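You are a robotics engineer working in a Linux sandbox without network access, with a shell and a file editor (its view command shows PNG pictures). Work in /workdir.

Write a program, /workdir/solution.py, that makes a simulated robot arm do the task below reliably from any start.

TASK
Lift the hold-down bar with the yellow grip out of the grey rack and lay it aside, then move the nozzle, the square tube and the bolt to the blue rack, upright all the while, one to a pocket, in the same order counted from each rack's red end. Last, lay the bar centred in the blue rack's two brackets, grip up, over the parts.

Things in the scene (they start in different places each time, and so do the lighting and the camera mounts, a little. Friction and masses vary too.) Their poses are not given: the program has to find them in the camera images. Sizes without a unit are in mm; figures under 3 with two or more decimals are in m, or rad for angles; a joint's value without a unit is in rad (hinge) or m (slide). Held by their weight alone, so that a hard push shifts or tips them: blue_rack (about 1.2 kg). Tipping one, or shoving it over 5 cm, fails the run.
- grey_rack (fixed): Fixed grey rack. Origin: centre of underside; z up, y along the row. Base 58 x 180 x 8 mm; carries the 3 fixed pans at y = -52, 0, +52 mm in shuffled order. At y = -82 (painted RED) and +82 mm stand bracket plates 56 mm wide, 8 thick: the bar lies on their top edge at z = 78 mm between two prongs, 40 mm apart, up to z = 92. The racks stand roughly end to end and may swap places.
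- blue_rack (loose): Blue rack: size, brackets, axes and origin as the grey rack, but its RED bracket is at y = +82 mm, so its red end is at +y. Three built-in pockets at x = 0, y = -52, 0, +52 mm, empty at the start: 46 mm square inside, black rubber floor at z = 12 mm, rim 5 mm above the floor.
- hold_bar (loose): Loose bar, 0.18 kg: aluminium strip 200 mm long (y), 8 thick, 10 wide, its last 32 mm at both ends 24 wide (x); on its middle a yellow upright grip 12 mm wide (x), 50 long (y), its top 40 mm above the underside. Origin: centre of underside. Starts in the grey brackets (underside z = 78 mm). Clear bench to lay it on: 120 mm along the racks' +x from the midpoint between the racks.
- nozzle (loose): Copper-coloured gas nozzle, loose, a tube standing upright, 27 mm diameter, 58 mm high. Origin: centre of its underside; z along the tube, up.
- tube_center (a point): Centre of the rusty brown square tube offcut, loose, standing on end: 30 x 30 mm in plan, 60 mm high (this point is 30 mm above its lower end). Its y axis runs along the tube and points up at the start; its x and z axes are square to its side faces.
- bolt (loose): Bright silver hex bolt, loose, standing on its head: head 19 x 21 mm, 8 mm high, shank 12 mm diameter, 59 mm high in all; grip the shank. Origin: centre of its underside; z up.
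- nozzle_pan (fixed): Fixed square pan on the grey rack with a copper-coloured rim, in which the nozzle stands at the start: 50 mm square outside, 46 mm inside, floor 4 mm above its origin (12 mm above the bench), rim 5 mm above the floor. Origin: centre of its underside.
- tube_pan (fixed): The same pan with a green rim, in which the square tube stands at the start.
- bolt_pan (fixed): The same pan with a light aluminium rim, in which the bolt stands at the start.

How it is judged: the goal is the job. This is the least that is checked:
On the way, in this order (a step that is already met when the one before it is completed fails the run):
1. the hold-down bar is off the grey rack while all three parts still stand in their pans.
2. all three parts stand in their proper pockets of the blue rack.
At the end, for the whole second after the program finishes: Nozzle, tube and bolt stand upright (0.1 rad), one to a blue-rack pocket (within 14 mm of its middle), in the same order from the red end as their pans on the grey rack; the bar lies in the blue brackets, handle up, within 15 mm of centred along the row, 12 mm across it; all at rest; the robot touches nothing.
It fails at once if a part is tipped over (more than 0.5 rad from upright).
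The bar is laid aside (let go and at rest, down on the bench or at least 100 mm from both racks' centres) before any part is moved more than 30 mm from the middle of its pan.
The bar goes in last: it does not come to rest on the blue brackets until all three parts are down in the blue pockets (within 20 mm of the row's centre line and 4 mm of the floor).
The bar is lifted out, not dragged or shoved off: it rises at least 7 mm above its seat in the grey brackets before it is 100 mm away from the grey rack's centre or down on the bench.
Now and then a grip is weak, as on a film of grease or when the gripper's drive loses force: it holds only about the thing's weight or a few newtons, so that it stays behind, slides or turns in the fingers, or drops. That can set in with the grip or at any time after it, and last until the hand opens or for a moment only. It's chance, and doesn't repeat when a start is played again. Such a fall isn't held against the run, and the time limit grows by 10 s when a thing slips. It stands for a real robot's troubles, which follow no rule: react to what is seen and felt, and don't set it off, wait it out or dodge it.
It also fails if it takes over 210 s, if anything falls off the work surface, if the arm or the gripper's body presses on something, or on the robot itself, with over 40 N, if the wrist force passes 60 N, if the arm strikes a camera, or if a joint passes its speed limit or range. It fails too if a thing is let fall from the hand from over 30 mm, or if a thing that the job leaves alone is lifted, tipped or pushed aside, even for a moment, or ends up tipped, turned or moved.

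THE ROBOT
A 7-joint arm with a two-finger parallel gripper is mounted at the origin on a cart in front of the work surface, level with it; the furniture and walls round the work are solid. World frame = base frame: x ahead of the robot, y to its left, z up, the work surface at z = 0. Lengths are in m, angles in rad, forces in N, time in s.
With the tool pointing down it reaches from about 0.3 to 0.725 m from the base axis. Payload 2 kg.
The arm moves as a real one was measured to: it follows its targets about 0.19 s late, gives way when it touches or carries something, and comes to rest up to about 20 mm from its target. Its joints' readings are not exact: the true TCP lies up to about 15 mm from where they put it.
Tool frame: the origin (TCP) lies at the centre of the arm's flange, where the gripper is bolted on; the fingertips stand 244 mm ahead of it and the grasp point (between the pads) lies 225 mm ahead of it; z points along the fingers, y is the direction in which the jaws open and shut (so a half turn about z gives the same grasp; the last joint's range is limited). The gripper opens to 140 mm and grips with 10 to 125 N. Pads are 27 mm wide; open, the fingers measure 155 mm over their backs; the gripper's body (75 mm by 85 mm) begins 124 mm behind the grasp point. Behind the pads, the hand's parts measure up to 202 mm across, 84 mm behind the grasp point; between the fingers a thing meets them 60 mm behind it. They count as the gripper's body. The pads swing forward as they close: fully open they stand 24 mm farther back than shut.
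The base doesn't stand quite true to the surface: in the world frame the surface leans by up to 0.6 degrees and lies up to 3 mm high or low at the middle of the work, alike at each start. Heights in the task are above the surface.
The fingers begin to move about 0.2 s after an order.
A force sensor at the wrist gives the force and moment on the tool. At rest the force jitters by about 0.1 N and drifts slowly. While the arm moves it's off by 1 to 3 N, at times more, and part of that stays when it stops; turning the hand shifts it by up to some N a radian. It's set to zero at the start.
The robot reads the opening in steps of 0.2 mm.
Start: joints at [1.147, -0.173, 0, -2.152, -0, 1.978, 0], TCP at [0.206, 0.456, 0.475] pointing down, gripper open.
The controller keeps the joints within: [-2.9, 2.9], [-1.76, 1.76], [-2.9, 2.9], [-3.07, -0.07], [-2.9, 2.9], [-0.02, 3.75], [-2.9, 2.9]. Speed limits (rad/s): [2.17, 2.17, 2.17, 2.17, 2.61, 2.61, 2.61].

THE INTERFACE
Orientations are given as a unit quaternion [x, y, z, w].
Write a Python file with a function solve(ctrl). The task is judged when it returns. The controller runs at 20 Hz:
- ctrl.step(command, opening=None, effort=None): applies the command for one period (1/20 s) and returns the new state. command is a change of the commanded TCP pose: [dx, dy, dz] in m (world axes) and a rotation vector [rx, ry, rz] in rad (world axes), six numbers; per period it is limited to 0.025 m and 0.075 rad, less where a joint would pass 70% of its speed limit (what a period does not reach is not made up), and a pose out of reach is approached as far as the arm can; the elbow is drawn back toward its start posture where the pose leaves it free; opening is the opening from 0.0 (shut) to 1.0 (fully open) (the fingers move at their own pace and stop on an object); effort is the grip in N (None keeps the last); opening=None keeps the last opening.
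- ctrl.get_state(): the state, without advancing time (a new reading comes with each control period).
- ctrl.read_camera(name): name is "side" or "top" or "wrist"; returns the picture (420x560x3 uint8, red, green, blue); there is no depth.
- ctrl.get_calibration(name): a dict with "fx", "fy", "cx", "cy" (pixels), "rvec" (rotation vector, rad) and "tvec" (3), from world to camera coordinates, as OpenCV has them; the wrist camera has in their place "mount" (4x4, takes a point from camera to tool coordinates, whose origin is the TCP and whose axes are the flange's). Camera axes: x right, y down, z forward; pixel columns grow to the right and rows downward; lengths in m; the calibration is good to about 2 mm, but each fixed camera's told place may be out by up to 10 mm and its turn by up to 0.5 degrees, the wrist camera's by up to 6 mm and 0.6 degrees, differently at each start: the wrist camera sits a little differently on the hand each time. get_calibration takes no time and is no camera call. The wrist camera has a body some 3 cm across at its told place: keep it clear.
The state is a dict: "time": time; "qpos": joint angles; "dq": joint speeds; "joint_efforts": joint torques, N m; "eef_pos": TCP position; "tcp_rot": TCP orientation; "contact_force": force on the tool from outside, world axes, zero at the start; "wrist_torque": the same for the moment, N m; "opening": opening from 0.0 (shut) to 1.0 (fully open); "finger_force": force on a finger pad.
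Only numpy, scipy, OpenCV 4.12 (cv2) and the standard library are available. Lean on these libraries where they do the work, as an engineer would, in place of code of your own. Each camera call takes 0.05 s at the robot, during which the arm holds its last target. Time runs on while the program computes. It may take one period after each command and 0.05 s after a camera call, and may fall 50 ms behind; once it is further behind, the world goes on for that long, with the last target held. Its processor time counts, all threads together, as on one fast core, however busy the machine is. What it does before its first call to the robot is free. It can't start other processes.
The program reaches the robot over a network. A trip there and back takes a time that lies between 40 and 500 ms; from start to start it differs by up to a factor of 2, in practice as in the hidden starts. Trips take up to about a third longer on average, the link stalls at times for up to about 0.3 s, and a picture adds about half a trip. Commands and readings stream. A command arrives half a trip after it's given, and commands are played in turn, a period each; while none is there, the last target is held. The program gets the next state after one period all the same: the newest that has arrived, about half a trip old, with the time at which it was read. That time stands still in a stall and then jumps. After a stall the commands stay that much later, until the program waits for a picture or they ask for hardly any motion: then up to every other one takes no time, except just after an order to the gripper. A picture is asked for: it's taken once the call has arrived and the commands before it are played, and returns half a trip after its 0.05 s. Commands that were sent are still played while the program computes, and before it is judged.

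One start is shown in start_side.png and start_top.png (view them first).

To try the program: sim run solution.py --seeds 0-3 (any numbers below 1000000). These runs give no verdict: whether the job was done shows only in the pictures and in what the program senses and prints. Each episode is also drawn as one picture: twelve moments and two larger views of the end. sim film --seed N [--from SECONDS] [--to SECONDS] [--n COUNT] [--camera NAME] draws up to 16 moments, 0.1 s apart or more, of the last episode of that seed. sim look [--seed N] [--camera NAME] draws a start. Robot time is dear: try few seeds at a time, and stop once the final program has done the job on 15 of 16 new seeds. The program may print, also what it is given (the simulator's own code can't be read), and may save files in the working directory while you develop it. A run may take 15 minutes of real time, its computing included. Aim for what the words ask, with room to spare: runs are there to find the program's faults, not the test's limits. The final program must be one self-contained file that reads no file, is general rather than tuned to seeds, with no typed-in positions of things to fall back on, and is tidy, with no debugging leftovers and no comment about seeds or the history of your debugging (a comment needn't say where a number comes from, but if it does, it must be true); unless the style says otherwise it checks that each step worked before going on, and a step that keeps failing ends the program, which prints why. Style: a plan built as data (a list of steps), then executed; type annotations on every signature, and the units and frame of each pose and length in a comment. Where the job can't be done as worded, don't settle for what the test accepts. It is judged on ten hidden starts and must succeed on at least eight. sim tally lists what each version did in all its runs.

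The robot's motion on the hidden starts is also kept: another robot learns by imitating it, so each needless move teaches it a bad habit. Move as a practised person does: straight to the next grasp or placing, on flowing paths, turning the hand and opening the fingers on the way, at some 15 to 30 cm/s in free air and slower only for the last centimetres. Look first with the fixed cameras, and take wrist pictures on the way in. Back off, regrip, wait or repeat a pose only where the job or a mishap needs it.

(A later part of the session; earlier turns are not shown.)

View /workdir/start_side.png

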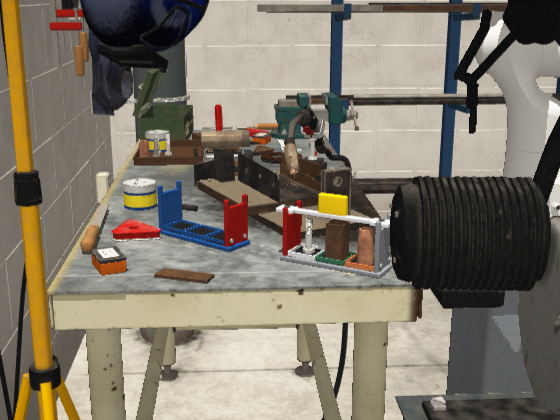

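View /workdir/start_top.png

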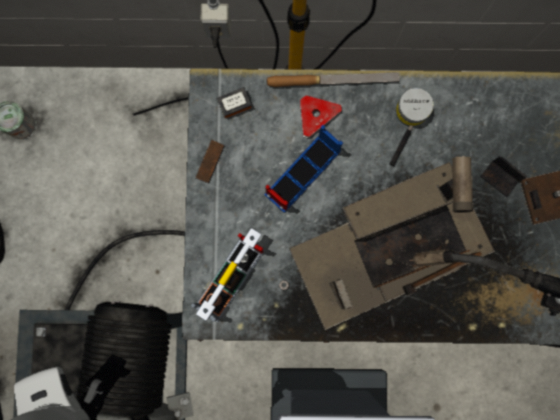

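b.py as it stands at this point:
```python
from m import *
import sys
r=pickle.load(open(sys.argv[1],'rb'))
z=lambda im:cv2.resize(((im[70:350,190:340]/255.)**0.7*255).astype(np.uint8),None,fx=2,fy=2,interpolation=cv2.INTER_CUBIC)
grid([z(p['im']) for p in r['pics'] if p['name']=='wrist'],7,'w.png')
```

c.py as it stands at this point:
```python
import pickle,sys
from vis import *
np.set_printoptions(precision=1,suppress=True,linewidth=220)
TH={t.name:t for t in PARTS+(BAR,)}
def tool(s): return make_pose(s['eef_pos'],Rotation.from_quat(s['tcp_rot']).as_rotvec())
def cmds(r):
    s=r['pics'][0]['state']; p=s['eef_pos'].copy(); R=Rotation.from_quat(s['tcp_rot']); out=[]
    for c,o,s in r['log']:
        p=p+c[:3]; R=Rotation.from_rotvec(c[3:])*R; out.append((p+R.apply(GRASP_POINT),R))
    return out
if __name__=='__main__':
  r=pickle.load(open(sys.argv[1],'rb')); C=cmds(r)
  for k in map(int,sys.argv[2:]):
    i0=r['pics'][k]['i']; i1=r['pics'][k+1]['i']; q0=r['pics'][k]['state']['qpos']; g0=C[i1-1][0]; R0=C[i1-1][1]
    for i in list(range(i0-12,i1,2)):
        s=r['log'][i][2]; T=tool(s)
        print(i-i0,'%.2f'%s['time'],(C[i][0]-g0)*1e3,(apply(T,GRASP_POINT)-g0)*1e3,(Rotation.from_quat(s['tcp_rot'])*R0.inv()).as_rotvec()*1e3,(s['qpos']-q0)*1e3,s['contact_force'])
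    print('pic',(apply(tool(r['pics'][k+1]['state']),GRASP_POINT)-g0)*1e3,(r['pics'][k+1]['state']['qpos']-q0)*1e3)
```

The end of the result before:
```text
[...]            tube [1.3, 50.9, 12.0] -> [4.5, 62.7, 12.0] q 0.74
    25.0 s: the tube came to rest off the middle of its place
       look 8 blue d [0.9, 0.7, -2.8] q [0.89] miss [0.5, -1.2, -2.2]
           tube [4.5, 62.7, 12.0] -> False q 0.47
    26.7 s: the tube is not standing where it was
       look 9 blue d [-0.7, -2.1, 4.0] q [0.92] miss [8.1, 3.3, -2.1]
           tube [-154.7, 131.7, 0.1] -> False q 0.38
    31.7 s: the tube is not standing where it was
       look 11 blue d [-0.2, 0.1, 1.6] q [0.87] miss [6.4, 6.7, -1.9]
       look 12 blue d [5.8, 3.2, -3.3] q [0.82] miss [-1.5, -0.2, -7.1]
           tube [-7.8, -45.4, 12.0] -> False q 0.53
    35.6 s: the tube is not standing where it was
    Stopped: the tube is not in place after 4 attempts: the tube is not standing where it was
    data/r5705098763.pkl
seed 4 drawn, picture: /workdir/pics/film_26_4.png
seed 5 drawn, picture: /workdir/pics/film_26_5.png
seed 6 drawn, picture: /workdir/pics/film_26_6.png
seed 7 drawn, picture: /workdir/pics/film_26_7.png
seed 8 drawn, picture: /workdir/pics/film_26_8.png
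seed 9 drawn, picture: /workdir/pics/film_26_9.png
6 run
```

```bash
cd /workdir; python3 b.py data/r5705098763.pkl; python3 c.py data/r5705098763.pkl 5 6; sim film --seed 9 --from 20 --to 25 --n 12 --camera side
```

View /workdir/w.png

View /workdir/pics/film_26_9.png

```text
-12 17.86 [ 11.9  -8.8 105.7] [172.2 -82.9  96.5] [ 22.3  27.9 -35.9] [-176.   366.9 -107.9  446.4    0.1  -76.8 -217.6] [-0.8 -1.  -1.9]
-10 17.97 [  2.3  -3.1 105.8] [136.8 -61.9  98.6] [ 19.4  31.3 -22.8] [-145.6  289.   -86.   345.8    0.   -56.9 -178.3] [-0.9 -0.1 -1.1]
-8 18.06 [ -2.9  -0.1 105.9] [107.3 -46.1  99.7] [ 14.8  32.9 -11.8] [-120.   227.2  -66.6  268.    -0.   -43.1 -144.3] [-1.3 -0.7 -2.4]
-6 18.17 [ -4.7   1.  105.9] [ 75.1 -30.5 100.5] [ 7.6 33.   0.4] [ -90.9  161.9  -44.3  188.3    0.   -30.4 -105.2] [-3.5 -0.4 -1.8]
-4 18.27 [ -4.9   1.1 105.9] [ 49.5 -19.2 100.7] [ 0.3 31.4 10.3] [-65.9 111.3 -26.2 128.2  -0.  -21.6 -72.3] [-2.3 -0.7 -0.5]
-2 18.37 [ -4.9   1.1 105.9] [ 28.8 -10.8 100.8] [-6.4 28.6 18.3] [-43.9  70.6 -12.1  81.2  -0.  -15.2 -44.7] [-2.7 -0.6 -1.4]
0 19.13 [ -4.8   1.1 105.7] [ -3.8  -1.5 100.2] [-15.8  18.9  27.9] [ 0.1 -0.  -0.1 -0.  -0.   0.   0. ] [-1.4 -0.9 -1.5]
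2 19.23 [ -3.1   0.7 101.1] [ -3.8  -1.5 100.2] [-15.8  18.9  27.9] [ 0.1  0.  -0.2 -0.   0.   0.1 -0. ] [-1.4 -0.9 -1.4]
4 19.33 [-0.7  0.2 87.1] [ -3.8  -1.5 100.2] [-15.8  18.8  27.9] [ 0.2  0.  -0.2 -0.   0.   0.1  0. ] [-1.3 -0.9 -1.5]
6 19.44 [ 0.   0.  64.3] [ -3.8  -1.5 100.2] [-15.8  18.8  27.9] [ 0.2  0.  -0.2  0.  -0.   0.1  0. ] [-1.4 -0.7 -1.5]
8 19.54 [ 0.   0.  38.6] [ -3.8  -1.5 100.2] [-15.8  18.8  27.9] [ 0.2 -0.  -0.2 -0.   0.   0.1  0.1] [-1.2 -0.8 -1.6]
10 19.63 [ 0.   0.  16.8] [ -3.8  -1.5 100.2] [-15.7  18.8  27.8] [ 0.8  0.  -0.8 -0.1  0.   0.3  0.1] [-1.5 -0.8 -1.4]
12 19.73 [0.  0.  3.8] [-3.5 -1.5 99.8] [-14.6  17.7  27. ] [ 3.   0.  -3.5 -1.6  0.   3.2  0.5] [-1.3 -0.6 -0.9]
14 19.83 [0.  0.  0.1] [-2.5 -1.9 96.5] [-10.8  12.8  24.5] [  6.    0.5  -8.3 -11.5  -0.   19.7   1.1] [-1.4 -0.5  0. ]
16 19.93 [0. 0. 0.] [-1.4 -2.4 86.5] [-5.6  6.9 21.6] [  8.6   8.7 -13.  -32.3   0.   56.2   1.6] [-1.2 -1.3  0.1]
18 20.04 [0. 0. 0.] [-1.4 -2.5 65.4] [-0.4  4.8 18.8] [ 12.   35.4 -17.1 -63.7  -0.  118.6   3.1] [-0.8 -0.5 -0.4]
pic [-5.7 -1.8 -7.1] [  37.7  171.6  -41.2 -118.1   -5.2  292.1   10.8]
-12 19.54 [-11.5  -0.3  53.8] [-15.3  -1.8 115.4] [-15.2  37.3  37.2] [ -37.5 -171.6   41.   118.1    5.2 -292.   -10.7] [-1.2 -0.8 -1.6]
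-10 19.63 [-11.5  -0.3  32. ] [-15.3  -1.8 115.4] [-15.   37.2  37.1] [ -37.  -171.6   40.4  118.     5.2 -291.8  -10.6] [-1.5 -0.8 -1.4]
-8 19.73 [-11.5  -0.3  19. ] [-15.   -1.7 115. ] [-14.   36.2  36.3] [ -34.7 -171.5   37.7  116.5    5.2 -288.9  -10.2] [-1.3 -0.6 -0.9]
-6 19.83 [-11.5  -0.3  15.3] [-13.9  -2.1 111.7] [-10.2  31.2  33.8] [ -31.7 -171.1   32.9  106.6    5.2 -272.4   -9.7] [-1.4 -0.5  0. ]
-4 19.93 [-11.5  -0.3  15.2] [-12.9  -2.7 101.7] [-5.  25.3 30.9] [ -29.1 -162.9   28.2   85.8    5.2 -235.9   -9.1] [-1.2 -1.3  0.1]
-2 20.04 [-11.5  -0.3  15.2] [-12.9  -2.8  80.6] [ 0.2 23.2 28.2] [ -25.7 -136.1   24.1   54.3    5.2 -173.5   -7.6] [-0.8 -0.5 -0.4]
0 20.95 [-11.2  -0.3  15.1] [-17.1  -2.    8.1] [ 1.8 42.8 24.3] [ 0.9  0.  -0.7 -0.   0.   0.1  0.1] [-1.3 -1.1 -1.2]
2 21.05 [-7.2 -0.2 13.7] [-17.1  -2.    8.1] [ 1.8 42.7 24.2] [ 0.9  0.  -0.8 -0.   0.   0.1  0.1] [-1.4 -1.  -1.2]
4 21.14 [-1.7 -0.  11.7] [-17.1  -2.    8.1] [ 1.8 42.7 24.1] [ 0.9  0.  -0.9 -0.  -0.   0.1  0.1] [-1.4 -1.  -1.5]
6 21.25 [ 0.   0.  10.1] [-17.1  -2.    8.1] [ 1.8 42.7 24.1] [ 0.9  0.  -0.9 -0.  -0.   0.2  0.1] [-1.5 -1.1 -1.5]
8 21.35 [0.  0.  7.3] [-17.1  -2.    8.1] [ 1.8 42.7 24.1] [ 0.9  0.  -0.9 -0.   0.   0.1  0.1] [-1.5 -1.1 -1.3]
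10 21.45 [0.  0.  2.9] [-17.   -2.    8.2] [ 1.9 42.5 24.1] [ 1.3  0.  -1.4 -0.  -0.   0.3  0.2] [-1.7 -1.  -1.4]
12 21.55 [ 0.   0.  -2.1] [-15.8  -2.1   8.4] [ 1.9 39.3 23. ] [ 3.1  0.  -3.8 -0.  -2.5  3.1  2.4] [-2.  -0.6 -1.9]
14 21.65 [ 0.   0.  -6.3] [-12.6  -2.6   9. ] [ 1.8 30.5 20.1] [ 5.1  0.  -8.  -0.  -9.7 10.5  8.7] [-2.1 -0.5 -1.9]
16 21.75 [ 0.  0. -9.] [-9.3 -3.3  9.4] [ 2.  22.4 16.8] [  6.8   0.5 -12.7  -0.  -16.1  18.   13.9] [-1.6 -0.9 -1.4]
18 21.86 [ 0.   0.  -9.8] [-7.6 -3.8  8.6] [ 2.5 18.8 14.9] [  9.2   3.2 -17.   -0.  -18.8  24.1  16. ] [-1.6 -0.9 -1.5]
20 21.95 [ 0.   0.  -9.9] [-6.8 -3.6  6.6] [ 2.7 17.6 14.3] [ 11.8   8.6 -20.1  -0.  -20.1  30.6  17.2] [-1.6 -0.7 -1.5]
22 22.04 [ 0.   0.  -9.9] [-6.4 -3.2  3.2] [ 2.8 17.3 14.1] [ 14.7  17.1 -22.8  -0.  -21.4  39.4  18.6] [-1.6 -1.1 -1. ]
24 22.15 [ 0.   0.  -9.9] [-5.7 -2.5  0. ] [ 3.1 16.3 13.7] [ 18.2  25.7 -25.8   0.4 -22.9  48.5  20.6] [-2.8 -0.9  6.1]
26 22.25 [ 0.   0.  -9.9] [-4.9 -1.9  0.2] [ 4.2 13.4 13.6] [ 21.4  26.  -28.5   0.4 -23.8  51.9  21.9] [-3.2 -1.3  5.6]
28 22.36 [ 0.   0.  -9.9] [-4.4 -1.6  0.2] [ 4.8 12.  13.4] [ 24.5  26.4 -31.5   0.4 -23.9  53.7  22.4] [-3.  -1.7  5.8]
30 22.46 [ 0.   0.  -9.9] [-4.2 -1.5  0.2] [ 5.  11.4 13.4] [ 27.1  26.5 -34.    0.4 -23.9  54.5  22.4] [-2.9 -1.5  5.7]
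32 22.56 [ 0.   0.  -9.9] [-4.2 -1.5  0.2] [ 4.9 11.3 13.5] [ 29.6  26.5 -36.5   0.4 -23.9  54.5  22.4] [-3.1 -1.4  5.8]
34 22.65 [ 0.   0.  -9.9] [-4.2 -1.5  0.2] [ 4.8 11.3 13.6] [ 31.8  26.5 -38.6   0.4 -23.9  54.5  22.4] [-3.1 -1.5  5.9]
36 22.75 [ 0.   0.  -9.9] [-4.2 -1.5  0.2] [ 4.7 11.2 13.6] [ 34.1  26.5 -40.9   0.4 -23.9  54.5  22.4] [-3.1 -1.5  6.3]
38 22.84 [  0.   0. -10.] [-4.2 -1.5  0.2] [ 4.7 11.1 13.7] [ 36.2  26.5 -42.9   0.4 -23.9  54.5  22.4] [-3.3 -1.6  6.3]
40 22.95 [  0.    0.  -10.3] [-4.2 -1.5  0.2] [ 4.6 11.1 13.8] [ 38.6  26.5 -45.1   0.4 -23.9  54.5  22.4] [-3.3 -1.4  6.3]
42 23.06 [  0.   0. -11.] [-4.3 -1.5  0.2] [ 4.4 11.1 13.9] [ 40.8  26.5 -47.3   0.4 -23.9  54.5  22.4] [-3.3 -1.7  6.6]
44 23.15 [  0.   0. -12.] [-4.3 -1.4  0.2] [ 4.4 11.  14. ] [ 42.6  26.5 -49.1   0.4 -23.9  54.5  22.4] [-3.6 -1.5  6.7]
46 23.25 [  0.    0.  -13.5] [-4.2 -1.4  0.2] [ 4.3 10.9 14. ] [ 44.6  26.5 -51.    0.4 -23.9  54.6  22.4] [-3.5 -1.5  6.4]
48 23.36 [  0.    0.  -15.3] [-4.2 -1.4  0.2] [ 4.2 10.8 14.1] [ 46.6  26.5 -52.9   0.4 -23.9  54.6  22.4] [-3.5 -1.6  6.5]
50 23.45 [  0.    0.  -17.4] [-4.2 -1.4  0.2] [ 4.2 10.7 14.1] [ 48.2  26.5 -54.5   0.4 -23.9  54.7  22.4] [-3.5 -1.5  6.5]
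52 23.54 [  0.    0.  -19.8] [-4.2 -1.4  0.2] [ 4.2 10.6 14.2] [ 49.8  26.5 -56.1   0.4 -23.9  54.8  22.4] [-3.3 -1.3  6.5]
54 23.65 [  0.    0.  -22.2] [-4.  -1.3  0.1] [ 4.4 10.1 14.2] [ 51.6  26.7 -57.9   0.4 -23.9  55.6  22.4] [-3.3 -1.6  7.3]
56 23.75 [  0.    0.  -24.7] [-3.7 -1.2  0.1] [ 4.9  9.2 14.1] [ 53.2  27.  -59.5   0.4 -23.9  56.9  22.4] [-3.7 -1.7  8.1]
58 23.85 [  0.    0.  -27.1] [-3.5 -1.1  0.1] [ 5.2  8.7 14. ] [ 54.8  27.2 -61.1   0.4 -23.9  57.7  22.5] [-4.  -2.3  9.2]
60 23.96 [  0.    0.  -29.4] [-3.3 -0.9  0. ] [ 5.6  7.9 13.8] [ 56.5  27.6 -62.7   0.4 -23.9  58.9  22.8] [-4.4 -2.3 11. ]
62 24.06 [0. 0. 0.] [-2.9 -0.7 -0.1] [ 6.1  7.  13.5] [ 58.   28.  -64.3   0.4 -23.9  60.4  23. ] [-4.7 -2.6 12.4]
64 24.16 [0. 0. 0.] [-2.5 -0.5 -0.2] [ 6.8  5.8 13.3] [ 59.4  28.6 -65.7   0.4 -23.9  62.5  23.2] [-5.1 -2.9 13.8]
66 24.25 [0. 0. 0.] [-2.1 -0.3 -0.3] [ 7.5  4.7 13. ] [ 60.6  29.2 -67.    0.4 -23.9  64.3  23.5] [-5.7 -3.  15.7]
68 24.35 [0. 0. 0.] [-2.1 -0.2 -0.4] [ 7.5  4.6 12.6] [ 62.1  29.5 -68.4   0.4 -23.9  64.7  23.9] [-5.9 -3.3 17.1]
pic [-3.2 -1.4 -4. ] [ 67.5  37.1 -74.6   0.2 -24.1  66.6  24.3]
picture: /workdir/pics/part_0_9.png
```

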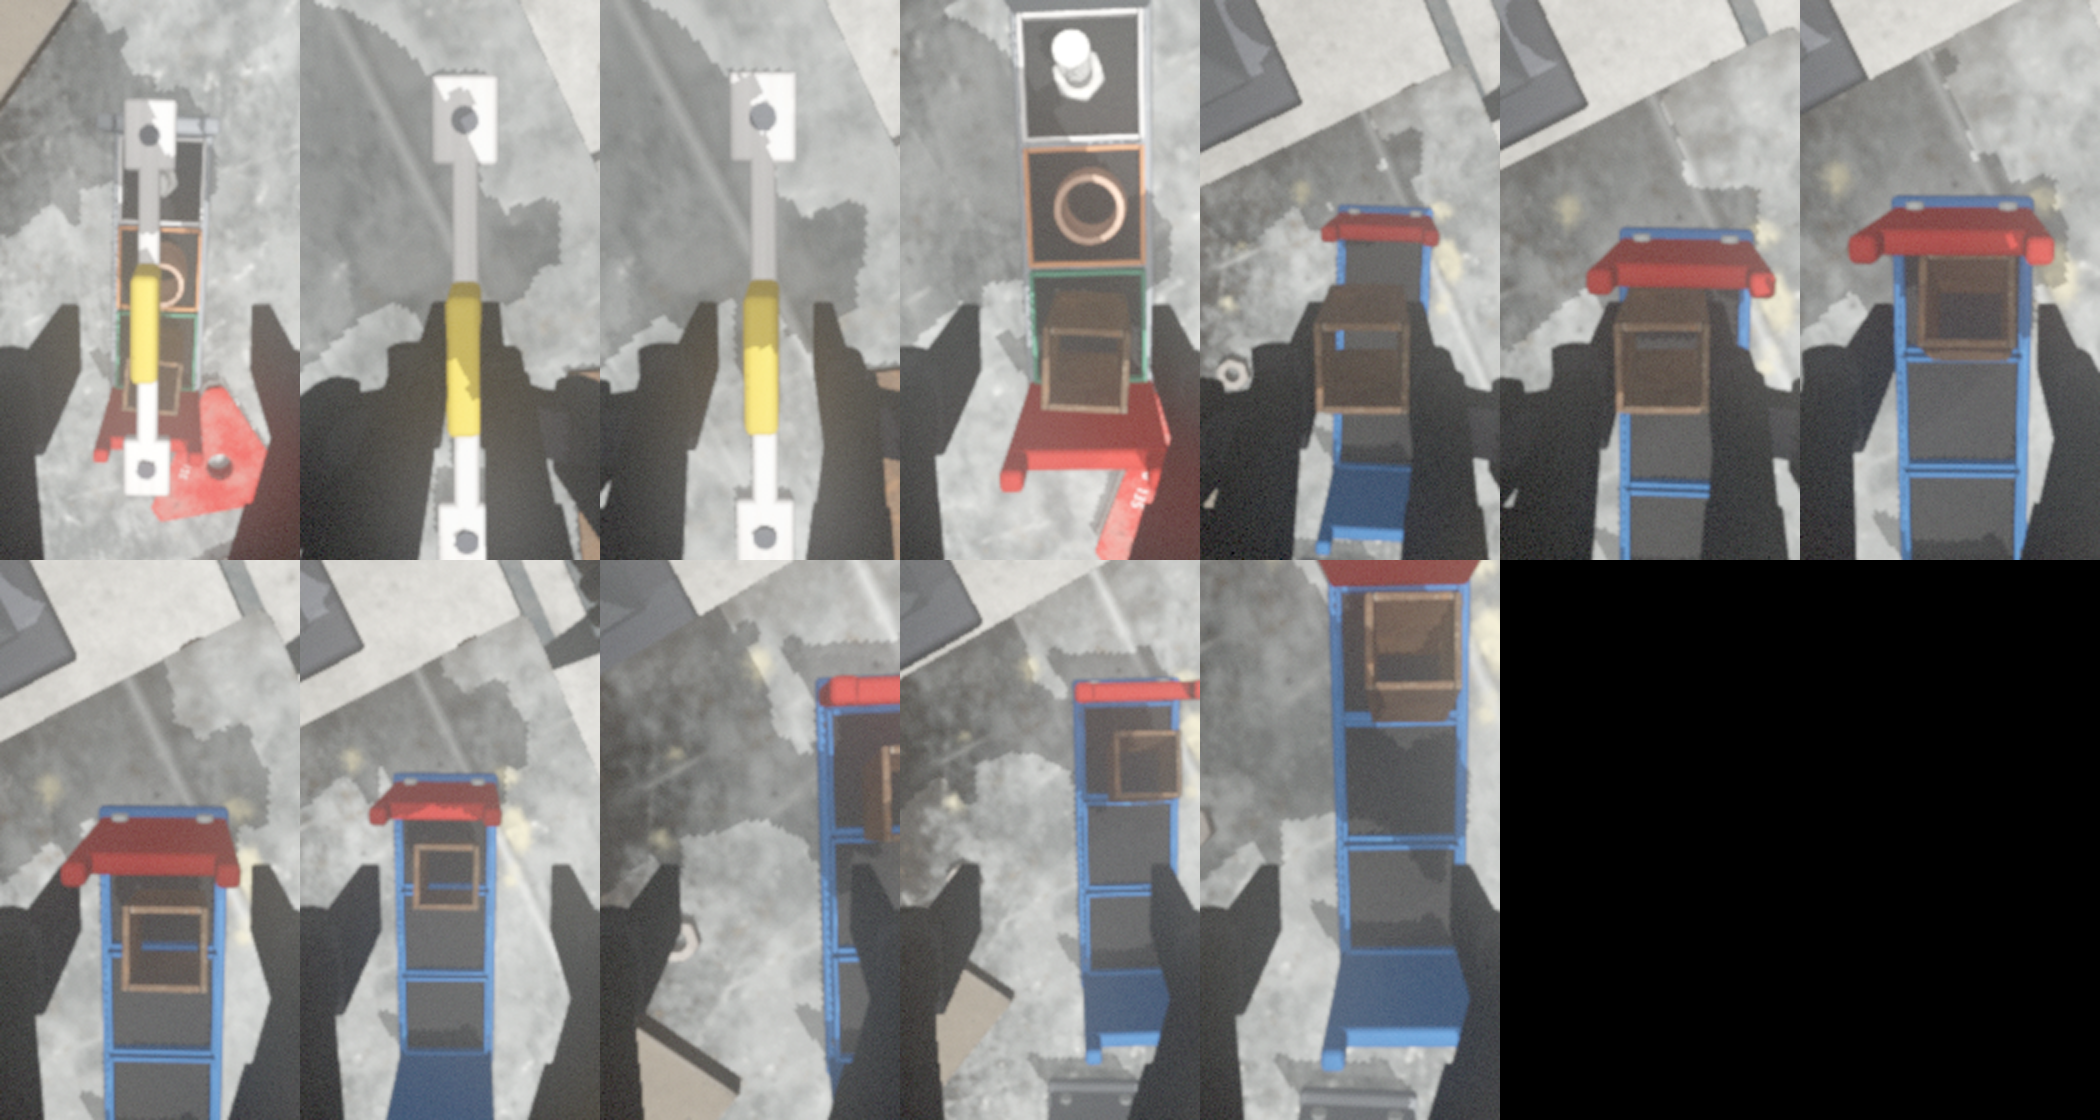

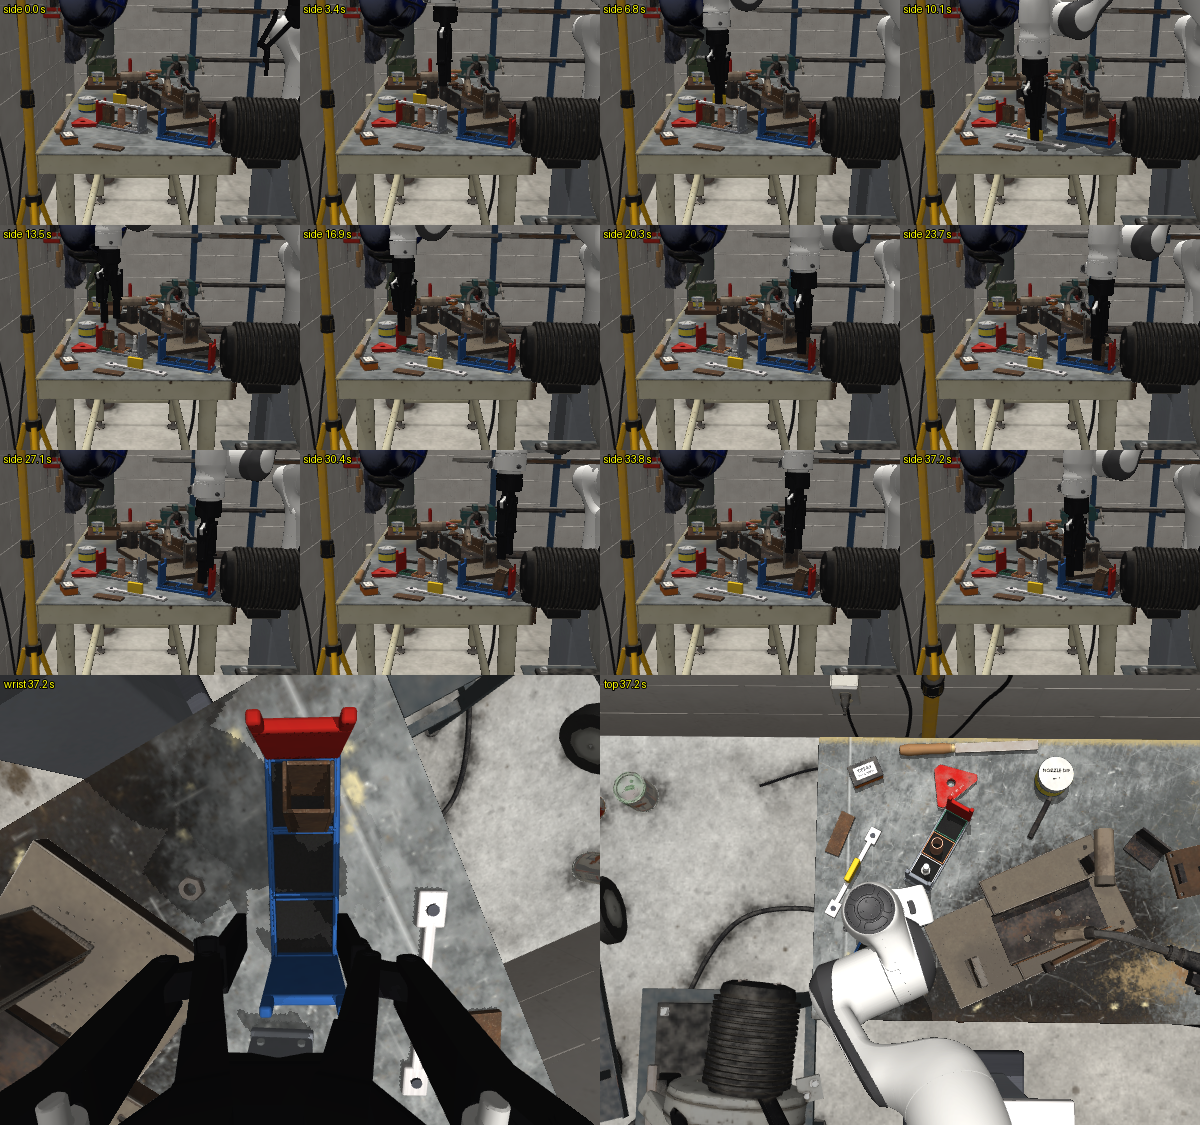

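```bash
cd /workdir; python3 c.py data/r5640101885.pkl 12 6;python3 c.py data/r5642564121.pkl 15
```

```text
-12 36.19 [-3.6  2.9 78.3] [-45.5  26.1 121.4] [-19.5 -16.7 -28.6] [  87.6 -256.8  -40.6 -131.9  -18.5  -88.3   71.2] [ 1.8  2.1 -1.9]
-10 36.29 [-3.6  2.9 53.6] [-30.9  13.6 120.6] [-20.3 -14.6 -23.5] [  63.1 -212.4  -40.6  -68.3  -11.7 -110.3   41.8] [ 2.   1.8 -0.7]
-8 36.39 [-3.6  2.9 36.1] [-19.8   4.5 118.7] [-21.5 -13.9 -19.8] [  45.8 -176.4  -40.6  -19.3   -7.1 -124.6   21.5] [ 1.3  1.6 -0.7]
-6 36.49 [-3.6  2.9 29.4] [-12.9  -1.1 112.2] [-22.9 -11.6 -17.1] [  35.1 -147.7  -40.3    7.9   -3.8 -125.8    8.7] [1.9 1.5 0.2]
-4 36.59 [-3.6  2.9 29. ] [-12.7  -3.4  97.8] [-24.1   2.2 -14.8] [  27.6 -121.4  -36.2   14.2   -1.8 -119.7    2.2] [ 0.1  1.6 -0.3]
-2 36.69 [-3.6  2.9 29. ] [-10.8  -3.1  77.1] [-25.4   9.4 -12.7] [ 21.7 -88.5 -28.8  12.8  -0.5 -92.7   0.2] [ 0.6  2.3 -0.6]
0 37.30 [-3.5  2.9 28.9] [-7.  -1.1 18. ] [-24.2  18.9 -10.5] [-0.7 -0.1  0.5  0.   0.   0.3  0. ] [ 0.7  2.1 -1.7]
2 37.40 [-2.3  1.9 27.5] [-7.  -1.1 18. ] [-24.   18.8 -10.5] [-1.2 -0.1  1.  -0.  -0.   0.4  0. ] [ 1.1  2.2 -1.9]
4 37.50 [-0.5  0.4 25.5] [-7.  -0.9 18. ] [-23.8  18.8 -10.4] [-1.3 -0.1  1.2  0.   0.   0.5  0. ] [ 1.1  2.1 -1.9]
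6 37.60 [ 0.   0.  24.1] [-7.  -0.8 18. ] [-23.7  18.7 -10.2] [-1.2 -0.1  1.4  0.  -0.   0.5 -0. ] [ 0.8  2.4 -2.1]
8 37.70 [ 0.   0.  21.8] [-7.  -0.7 18. ] [-23.5  18.7 -10.2] [-1.5 -0.1  1.9  0.   0.   0.6  0. ] [ 1.   2.4 -1.9]
10 37.80 [ 0.   0.  17.8] [-6.8 -0.5 18. ] [-22.4  18.3 -10.4] [-3.4 -0.1  3.9 -0.   0.   1.2  0. ] [ 0.9  2.4 -1.9]
12 37.90 [ 0.   0.  12.7] [-6.3 -0.9 18. ] [-20.7  17.1 -11.6] [-7.3 -0.1  7.  -0.   0.   2.7  0. ] [ 0.7  2.  -2.2]
14 38.00 [0.  0.  7.5] [-5.9 -1.7 18. ] [-18.8  16.  -13.5] [-12.1  -0.1  10.5   0.    0.    4.1  -0. ] [ 0.8  1.9 -1.9]
16 38.10 [0. 0. 3.] [-5.5 -2.3 18. ] [-16.7  15.3 -15.1] [-16.8  -0.   14.3   0.    0.    5.1  -0. ] [ 0.9  2.  -1.4]
18 38.20 [ 0.  0. -0.] [-5.2 -2.1 17.6] [-14.6  14.5 -15.7] [-20.8   0.6  18.2  -0.    0.    6.9   0. ] [ 0.9  1.9 -1.1]
20 38.30 [ 0.   0.  -1.4] [-4.6 -1.6 15.5] [-13.   13.5 -15.6] [-23.9   4.1  22.1   0.    0.   11.6  -0. ] [ 0.7  1.7 -0.9]
22 38.40 [ 0.   0.  -1.5] [-4.1 -1.1 11.3] [-11.7  13.1 -15.4] [-26.7  10.8  25.8  -0.5  -0.   19.4  -0. ] [ 1.1  2.1 -1.3]
24 38.50 [ 0.   0.  -1.5] [-3.9 -0.7  5.6] [-10.9  13.5 -15.3] [-29.4  19.3  29.3  -1.7   0.   28.9   0. ] [ 0.8  2.6 -1.4]
26 38.60 [ 0.   0.  -1.5] [-3.9 -0.5  0.2] [-10.1  14.3 -15.4] [-31.9  27.5  32.4  -2.8   0.   37.5   0. ] [-0.4  2.5  5.5]
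28 38.70 [0. 0. 0.] [-3.8 -0.4 -0. ] [ -9.1  14.  -15.6] [-33.8  27.8  34.4  -2.6  -0.1  38.2   0. ] [-0.6  1.8  4.3]
30 38.80 [0. 0. 0.] [-3.8 -0.5 -0. ] [ -8.   14.1 -16.2] [-36.   27.8  36.4  -2.6  -0.1  38.2   0. ] [-0.9  1.8  5.3]
32 38.90 [0. 0. 0.] [-3.8 -0.5 -0.1] [ -6.9  14.2 -16.6] [-38.2  27.8  38.4  -2.6  -0.1  38.2  -0. ] [-0.8  2.   5.2]
34 39.00 [0. 0. 0.] [-3.8 -0.5 -0. ] [ -5.8  14.3 -17. ] [-40.3  27.7  40.5  -2.6  -0.3  38.2   0. ] [-1.   1.7  5.3]
pic [-2.8  1.2 -0.3] [-50.4  28.2  53.6  -2.7  -4.5  42.3   0. ]
-12 16.68 [-2.2 -3.  66.4] [ -4.2  -5.8 120.1] [-37.3  -8.1 -23.9] [  16.1 -151.8  -16.    57.5   -3.8 -178.3    0. ] [ 0.6  1.7 -0.6]
-10 16.77 [-2.2 -3.  43.3] [ -4.2  -5.8 120.1] [-37.3  -8.  -23.9] [  16.1 -151.7  -16.    57.4   -3.8 -178.3    0. ] [ 0.7  2.  -0.6]
-8 16.88 [-2.2 -3.  28.6] [ -4.6  -5.9 118.5] [-38.   -5.6 -23.8] [  16.1 -149.2  -16.    57.4   -3.8 -178.3    0. ] [0.6 1.9 0.3]
-6 16.98 [-2.2 -3.  24. ] [ -5.9  -6.4 111.2] [-40.8   3.5 -23.7] [  16.  -137.7  -16.    56.6   -3.6 -175.4   -0. ] [0.6 1.8 1.4]
-4 17.07 [-2.2 -3.  23.9] [-5.1 -6.5 94.9] [-42.4   7.1 -24.4] [  15.5 -115.2  -15.7   45.6   -2.3 -145.9    0. ] [1.5 2.5 1.5]
-2 17.18 [-2.2 -3.  23.9] [-4.5 -6.9 70.2] [-44.2  10.1 -24.7] [ 13.2 -82.7 -13.6  26.4  -0.9 -97.6   0. ] [ 0.8  2.2 -0.3]
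0 17.78 [-2.2 -2.9 23.9] [-4.7 -7.8 15.4] [-48.   21.1 -23.9] [-0.3 -0.   0.3  0.  -0.   0.2 -0. ] [ 1.3  2.3 -0.8]
2 17.88 [-1.4 -1.9 22.5] [-4.7 -7.7 15.4] [-47.9  21.  -23.9] [-0.6  0.   0.6 -0.  -0.   0.3 -0. ] [ 1.2  2.4 -0.7]
4 17.98 [-0.3 -0.4 20.5] [-4.7 -7.7 15.4] [-47.8  21.  -23.9] [-0.6  0.   0.7  0.  -0.   0.3  0. ] [ 1.3  2.3 -0.7]
6 18.08 [ 0.   0.  19.1] [-4.7 -7.7 15.4] [-47.8  21.  -23.8] [-0.6 -0.   0.7 -0.  -0.   0.3 -0. ] [ 1.4  2.5 -0.7]
8 18.18 [ 0.   0.  16.7] [-4.7 -7.6 15.4] [-47.7  20.9 -23.8] [-0.9 -0.   1.1  0.  -0.   0.4 -0. ] [ 1.   2.1 -0.6]
10 18.28 [ 0.   0.  12.7] [-4.1 -7.1 15.5] [-45.9  19.4 -23.6] [-3.  -0.   3.4  0.   0.7  2.3 -0.7] [ 1.1  2.2 -1.3]
12 18.38 [0.  0.  7.6] [-2.7 -5.6 15.8] [-38.9  15.7 -20.1] [-8.1  0.   8.2  0.   6.4  7.4 -8.4] [ 1.2  2.  -0.9]
14 18.48 [0.  0.  2.4] [-1.3 -4.7 16.1] [-32.1  12.3 -16.2] [-14.    0.   13.1  -0.   12.   12.2 -17.4] [ 1.1  2.3 -0.8]
16 18.58 [ 0.   0.  -2.1] [-0.7 -4.8 15.9] [-29.2  10.4 -14.4] [-18.5  -0.   16.5  -1.   13.7  15.6 -21.6] [ 1.   1.9 -0.5]
18 18.68 [ 0.   0.  -5.1] [-0.9 -4.9 14.7] [-28.    9.2 -13.8] [-21.4   0.1  19.   -4.6  13.8  20.7 -22.9] [ 0.6  2.  -0.5]
20 18.78 [ 0.   0.  -6.5] [-1.6 -4.8 12.1] [-27.2   8.5 -13.5] [-23.3   1.6  21.3 -10.   13.8  28.5 -23.1] [ 0.7  2.1 -0.5]
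22 18.88 [ 0.   0.  -6.7] [-2.2 -4.6  7.8] [-26.8   8.4 -13.1] [-24.8   6.6  23.4 -14.8  13.8  38.6 -23.1] [ 0.7  1.6 -0.1]
24 18.98 [ 0.   0.  -6.7] [-2.6 -4.4  2.5] [-26.6   8.8 -12.7] [-26.2  14.1  25.2 -18.4  13.8  49.4 -23.1] [ 1.1  1.8 -0.5]
26 19.08 [0. 0. 0.] [-2.3 -4.3  0.3] [-26.1   7.7 -12.7] [-27.5  17.8  26.6 -19.5  13.8  55.2 -23.2] [-0.1  1.5  4.5]
28 19.18 [0. 0. 0.] [-2.3 -4.4  0.3] [-25.6   7.8 -13. ] [-29.1  17.8  28.  -19.5  13.8  55.3 -23.2] [-0.6  1.8  4.8]
30 19.28 [0. 0. 0.] [-2.3 -4.4  0.2] [-25.1   8.  -13.3] [-30.6  17.8  29.4 -19.5  13.8  55.3 -23.2] [-0.5  1.5  4.9]
32 19.38 [0. 0. 0.] [-2.3 -4.4  0.2] [-24.6   8.1 -13.5] [-31.9  17.8  30.6 -19.5  13.8  55.3 -23.2] [-0.6  1.4  5.3]
pic [-2.5 -3.5 -0. ] [-37.1  18.2  36.7 -19.5  13.8  55.6 -23.2]
-12 46.25 [42.2  2.3 68. ] [179.    0.1  29.1] [-12.7  -0.7  57.1] [ -96.7  430.1  -45.1  611.9   -0.  -150.9 -169.4] [ 2.4 -1.4  0. ]
-10 46.36 [17.6  3.  57.4] [174.8  -1.1  49.6] [-11.6  -4.   57.7] [ -95.7  393.6  -45.1  608.9   -0.  -180.9 -169.4] [ 2.9 -1.9 -0.1]
-8 46.46 [ 3.7  3.4 40.8] [164.   -0.7  59.2] [-11.   -4.3  64. ] [ -89.9  353.8  -44.   573.4   -0.  -184.7 -169. ] [ 5.  -1.1 -0.3]
-6 46.56 [-0.3  3.5 35.4] [139.4   0.6  60.9] [-15.6  11.1  64.9] [ -77.2  299.   -39.9  500.6   -0.  -183.  -153.2] [ 3.4 -1.4 -0.5]
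-4 46.66 [-0.4  3.5 35.4] [107.3   4.7  60.5] [-18.8  23.7  58.2] [ -58.6  228.7  -31.5  400.9    0.  -166.6 -119.3] [ 2.3 -1.5 -1.9]
-2 46.76 [-0.4  3.5 35.4] [72.6  9.5 60.1] [-20.4  29.4  50.1] [ -37.4  150.1  -20.1  291.7   -0.  -142.2  -78.1] [ 1.8 -0.1 -0.6]
0 47.42 [-0.3  3.4 35.4] [-2.2  4.3 26.5] [-21.4  26.4  31.4] [ 0.  -0.6 -0.  -0.   0.   0.2  0. ] [ 1.5 -0.6 -1.5]
2 47.52 [-0.2  2.2 34. ] [-2.1  4.4 26.9] [-21.   25.6  31.4] [ 0.  -1.5 -0.1  0.  -0.   0.2  0. ] [ 1.5 -0.6 -1.5]
4 47.62 [-0.1  0.5 32. ] [-2.   4.4 27.2] [-20.7  25.   31.3] [-0.  -2.1 -0.1  0.   0.   0.2  0. ] [ 1.6 -0.7 -1.4]
6 47.73 [ 0.   0.  30.4] [-1.9  4.4 27.3] [-20.7  25.   31.4] [ 0.  -2.1 -0.1  0.  -0.   0.2  0. ] [ 1.7 -0.8 -1.5]
8 47.83 [ 0.   0.  27.5] [-1.9  4.4 27.3] [-20.7  25.   31.4] [ 0.  -2.1 -0.1  0.  -0.   0.2  0. ] [ 1.6 -0.7 -1.6]
10 47.92 [ 0.   0.  22.6] [-1.8  4.3 27.3] [-20.6  24.8  30.9] [ 0.  -2.1 -0.5 -0.1 -0.   0.6  0. ] [ 1.5 -0.7 -1.5]
12 48.02 [ 0.   0.  16.5] [-0.8  3.5 26.8] [-19.4  22.8  28.7] [-0.  -2.1 -2.8 -2.1 -0.   4.9  0. ] [ 1.5 -0.6 -1.5]
14 48.12 [ 0.   0.  10.1] [ 0.1  1.7 25.2] [-18.1  20.7  24.9] [ 0.  -2.1 -6.6 -7.1 -0.  12.3  0. ] [ 1.5 -1.  -1.7]
16 48.23 [0.  0.  4.7] [ 0.3 -0.  23.4] [-17.6  19.9  21.9] [ -0.   -2.1  -9.7 -12.7  -0.   18.9   0. ] [ 1.7 -1.3 -1.4]
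18 48.33 [0. 0. 1.] [-0.  -0.9 21.4] [-16.9  18.7  20.7] [  0.   -2.1 -11.  -18.9  -0.   26.5   0. ] [ 1.5 -1.3 -0.9]
20 48.42 [ 0.   0.  -0.7] [-0.8 -1.4 18.7] [-15.7  16.9  20.7] [  0.   -2.1 -11.2 -27.2   0.   37.    0. ] [ 1.2 -1.3 -1.3]
22 48.52 [ 0.   0.  -0.9] [-1.9 -2.  15.1] [-14.4  15.   20.8] [  0.   -2.  -11.2 -38.1   0.   50.3   0. ] [ 0.8 -1.4 -1. ]
24 48.62 [ 0.   0.  -0.9] [-3.  -2.7 10.5] [-13.4  13.7  20.8] [ -0.    0.6 -11.3 -48.8   0.   65.2   0. ] [ 0.7 -1.2 -1. ]
26 48.72 [ 0.   0.  -0.9] [-3.7 -3.1  5.7] [-13.1  13.6  20.7] [  0.    6.  -11.6 -56.3  -0.   78.3   0. ] [ 1.5 -1.3 -1.3]
28 48.83 [ 0.   0.  -0.9] [-4.1 -3.5  0.6] [-13.1  14.5  20.4] [  0.   13.8 -12.  -61.6  -0.   90.6   0. ] [ 1.  -1.5 -0.9]
30 48.92 [ 0.   0.  -0.9] [-3.3 -3.2  0.1] [-11.9  12.5  20.2] [  0.   15.1 -12.3 -61.9   0.   94.6   0. ] [ 0.8 -1.5  1.2]
32 49.02 [ 0.   0.  -0.9] [-3.3 -3.2  0.2] [-11.8  12.3  20.1] [  0.   15.1 -12.4 -61.9  -0.   94.8   0. ] [ 0.7 -1.6  1.2]
34 49.12 [ 0.   0.  -0.9] [-3.2 -3.2  0.2] [-11.8  12.3  20.1] [  0.   15.1 -12.4 -61.9  -0.   94.9   0. ] [ 0.7 -1.5  1.3]
36 49.23 [ 0.   0.  -0.9] [-3.2 -3.2  0.2] [-11.8  12.3  20.1] [  0.   15.1 -12.4 -61.9  -0.   94.9   0. ] [ 0.9 -1.4  1.1]
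38 49.33 [ 0.   0.  -0.9] [-3.2 -3.2  0.2] [-11.7  12.1  19.9] [  0.   15.1 -12.5 -61.9  -0.   95.1   0. ] [ 0.7 -1.3  1. ]
40 49.42 [ 0.   0.  -1.2] [-3.  -3.2  0.2] [-11.5  11.9  19.8] [  0.   15.1 -12.7 -61.9   0.   95.3   0. ] [ 0.8 -1.4  1. ]
42 49.52 [ 0.   0.  -1.7] [-2.9 -3.3  0.2] [-11.4  11.7  19.5] [ -0.   15.1 -12.9 -61.9   0.   95.5   0. ] [ 0.9 -1.4  0.8]
44 49.62 [ 0.   0.  -2.5] [-2.8 -3.4  0.2] [-11.4  11.6  19.3] [  0.   15.1 -13.2 -61.9  -0.   95.7   0. ] [ 0.5 -1.3  0.5]
46 49.73 [ 0.   0.  -3.8] [-2.7 -3.4  0.2] [-11.3  11.4  19.1] [  0.   15.1 -13.4 -61.9   0.   95.8   0. ] [ 0.7 -1.4  0.6]
48 49.83 [ 0.   0.  -5.4] [-2.6 -3.5  0.3] [-11.2  11.3  18.9] [  0.   15.1 -13.6 -61.9  -0.   96.    0. ] [ 0.7 -1.4  0.9]
50 49.92 [ 0.   0.  -7.4] [-2.5 -3.6  0.3] [-11.2  11.2  18.6] [  0.1  15.1 -13.9 -61.9  -0.   96.1   0. ] [ 0.7 -1.4  0.8]
52 50.02 [ 0.   0.  -9.6] [-2.4 -3.7  0.2] [-11.1  11.1  18.5] [  0.4  15.2 -14.4 -61.9  -0.   96.3   0. ] [ 0.6 -1.5  1.1]
54 50.12 [  0.   0. -12.] [-2.4 -3.7  0.1] [-11.2  11.1  18.4] [  0.9  15.4 -15.  -62.    0.   96.6   0. ] [ 0.4 -1.8  1.9]
56 50.23 [  0.    0.  -14.5] [-2.4 -3.7 -0. ] [-11.   10.9  18.4] [  1.5  15.5 -15.6 -62.3  -0.   97.3   0. ] [ 0.2 -1.9  2.7]
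58 50.33 [0. 0. 0.] [-2.1 -3.6 -0.1] [-10.5   9.9  18.2] [  2.   15.5 -16.2 -62.8  -0.   98.9   0. ] [ 0.4 -1.8  3.5]
60 50.42 [0. 0. 0.] [-1.7 -3.5 -0.1] [-9.7  8.5 18.1] [  2.4  15.6 -16.8 -63.3   0.  101.1   0. ] [ 0.3 -2.   5.2]
62 50.52 [0. 0. 0.] [-1.3 -3.3 -0.2] [-8.7  6.9 18. ] [  3.   15.6 -17.5 -64.   -0.  103.7   0. ] [-0.1 -1.9  6.6]
64 50.62 [0. 0. 0.] [-0.9 -3.1 -0.2] [-7.9  5.5 18. ] [  3.5  15.6 -18.  -64.5  -0.  105.8   0. ] [-0.1 -1.8  8. ]
pic [-0.6 -3.3 -0.3] [  5.8  15.7 -21.1 -64.7  -0.  106.7   0. ]
```

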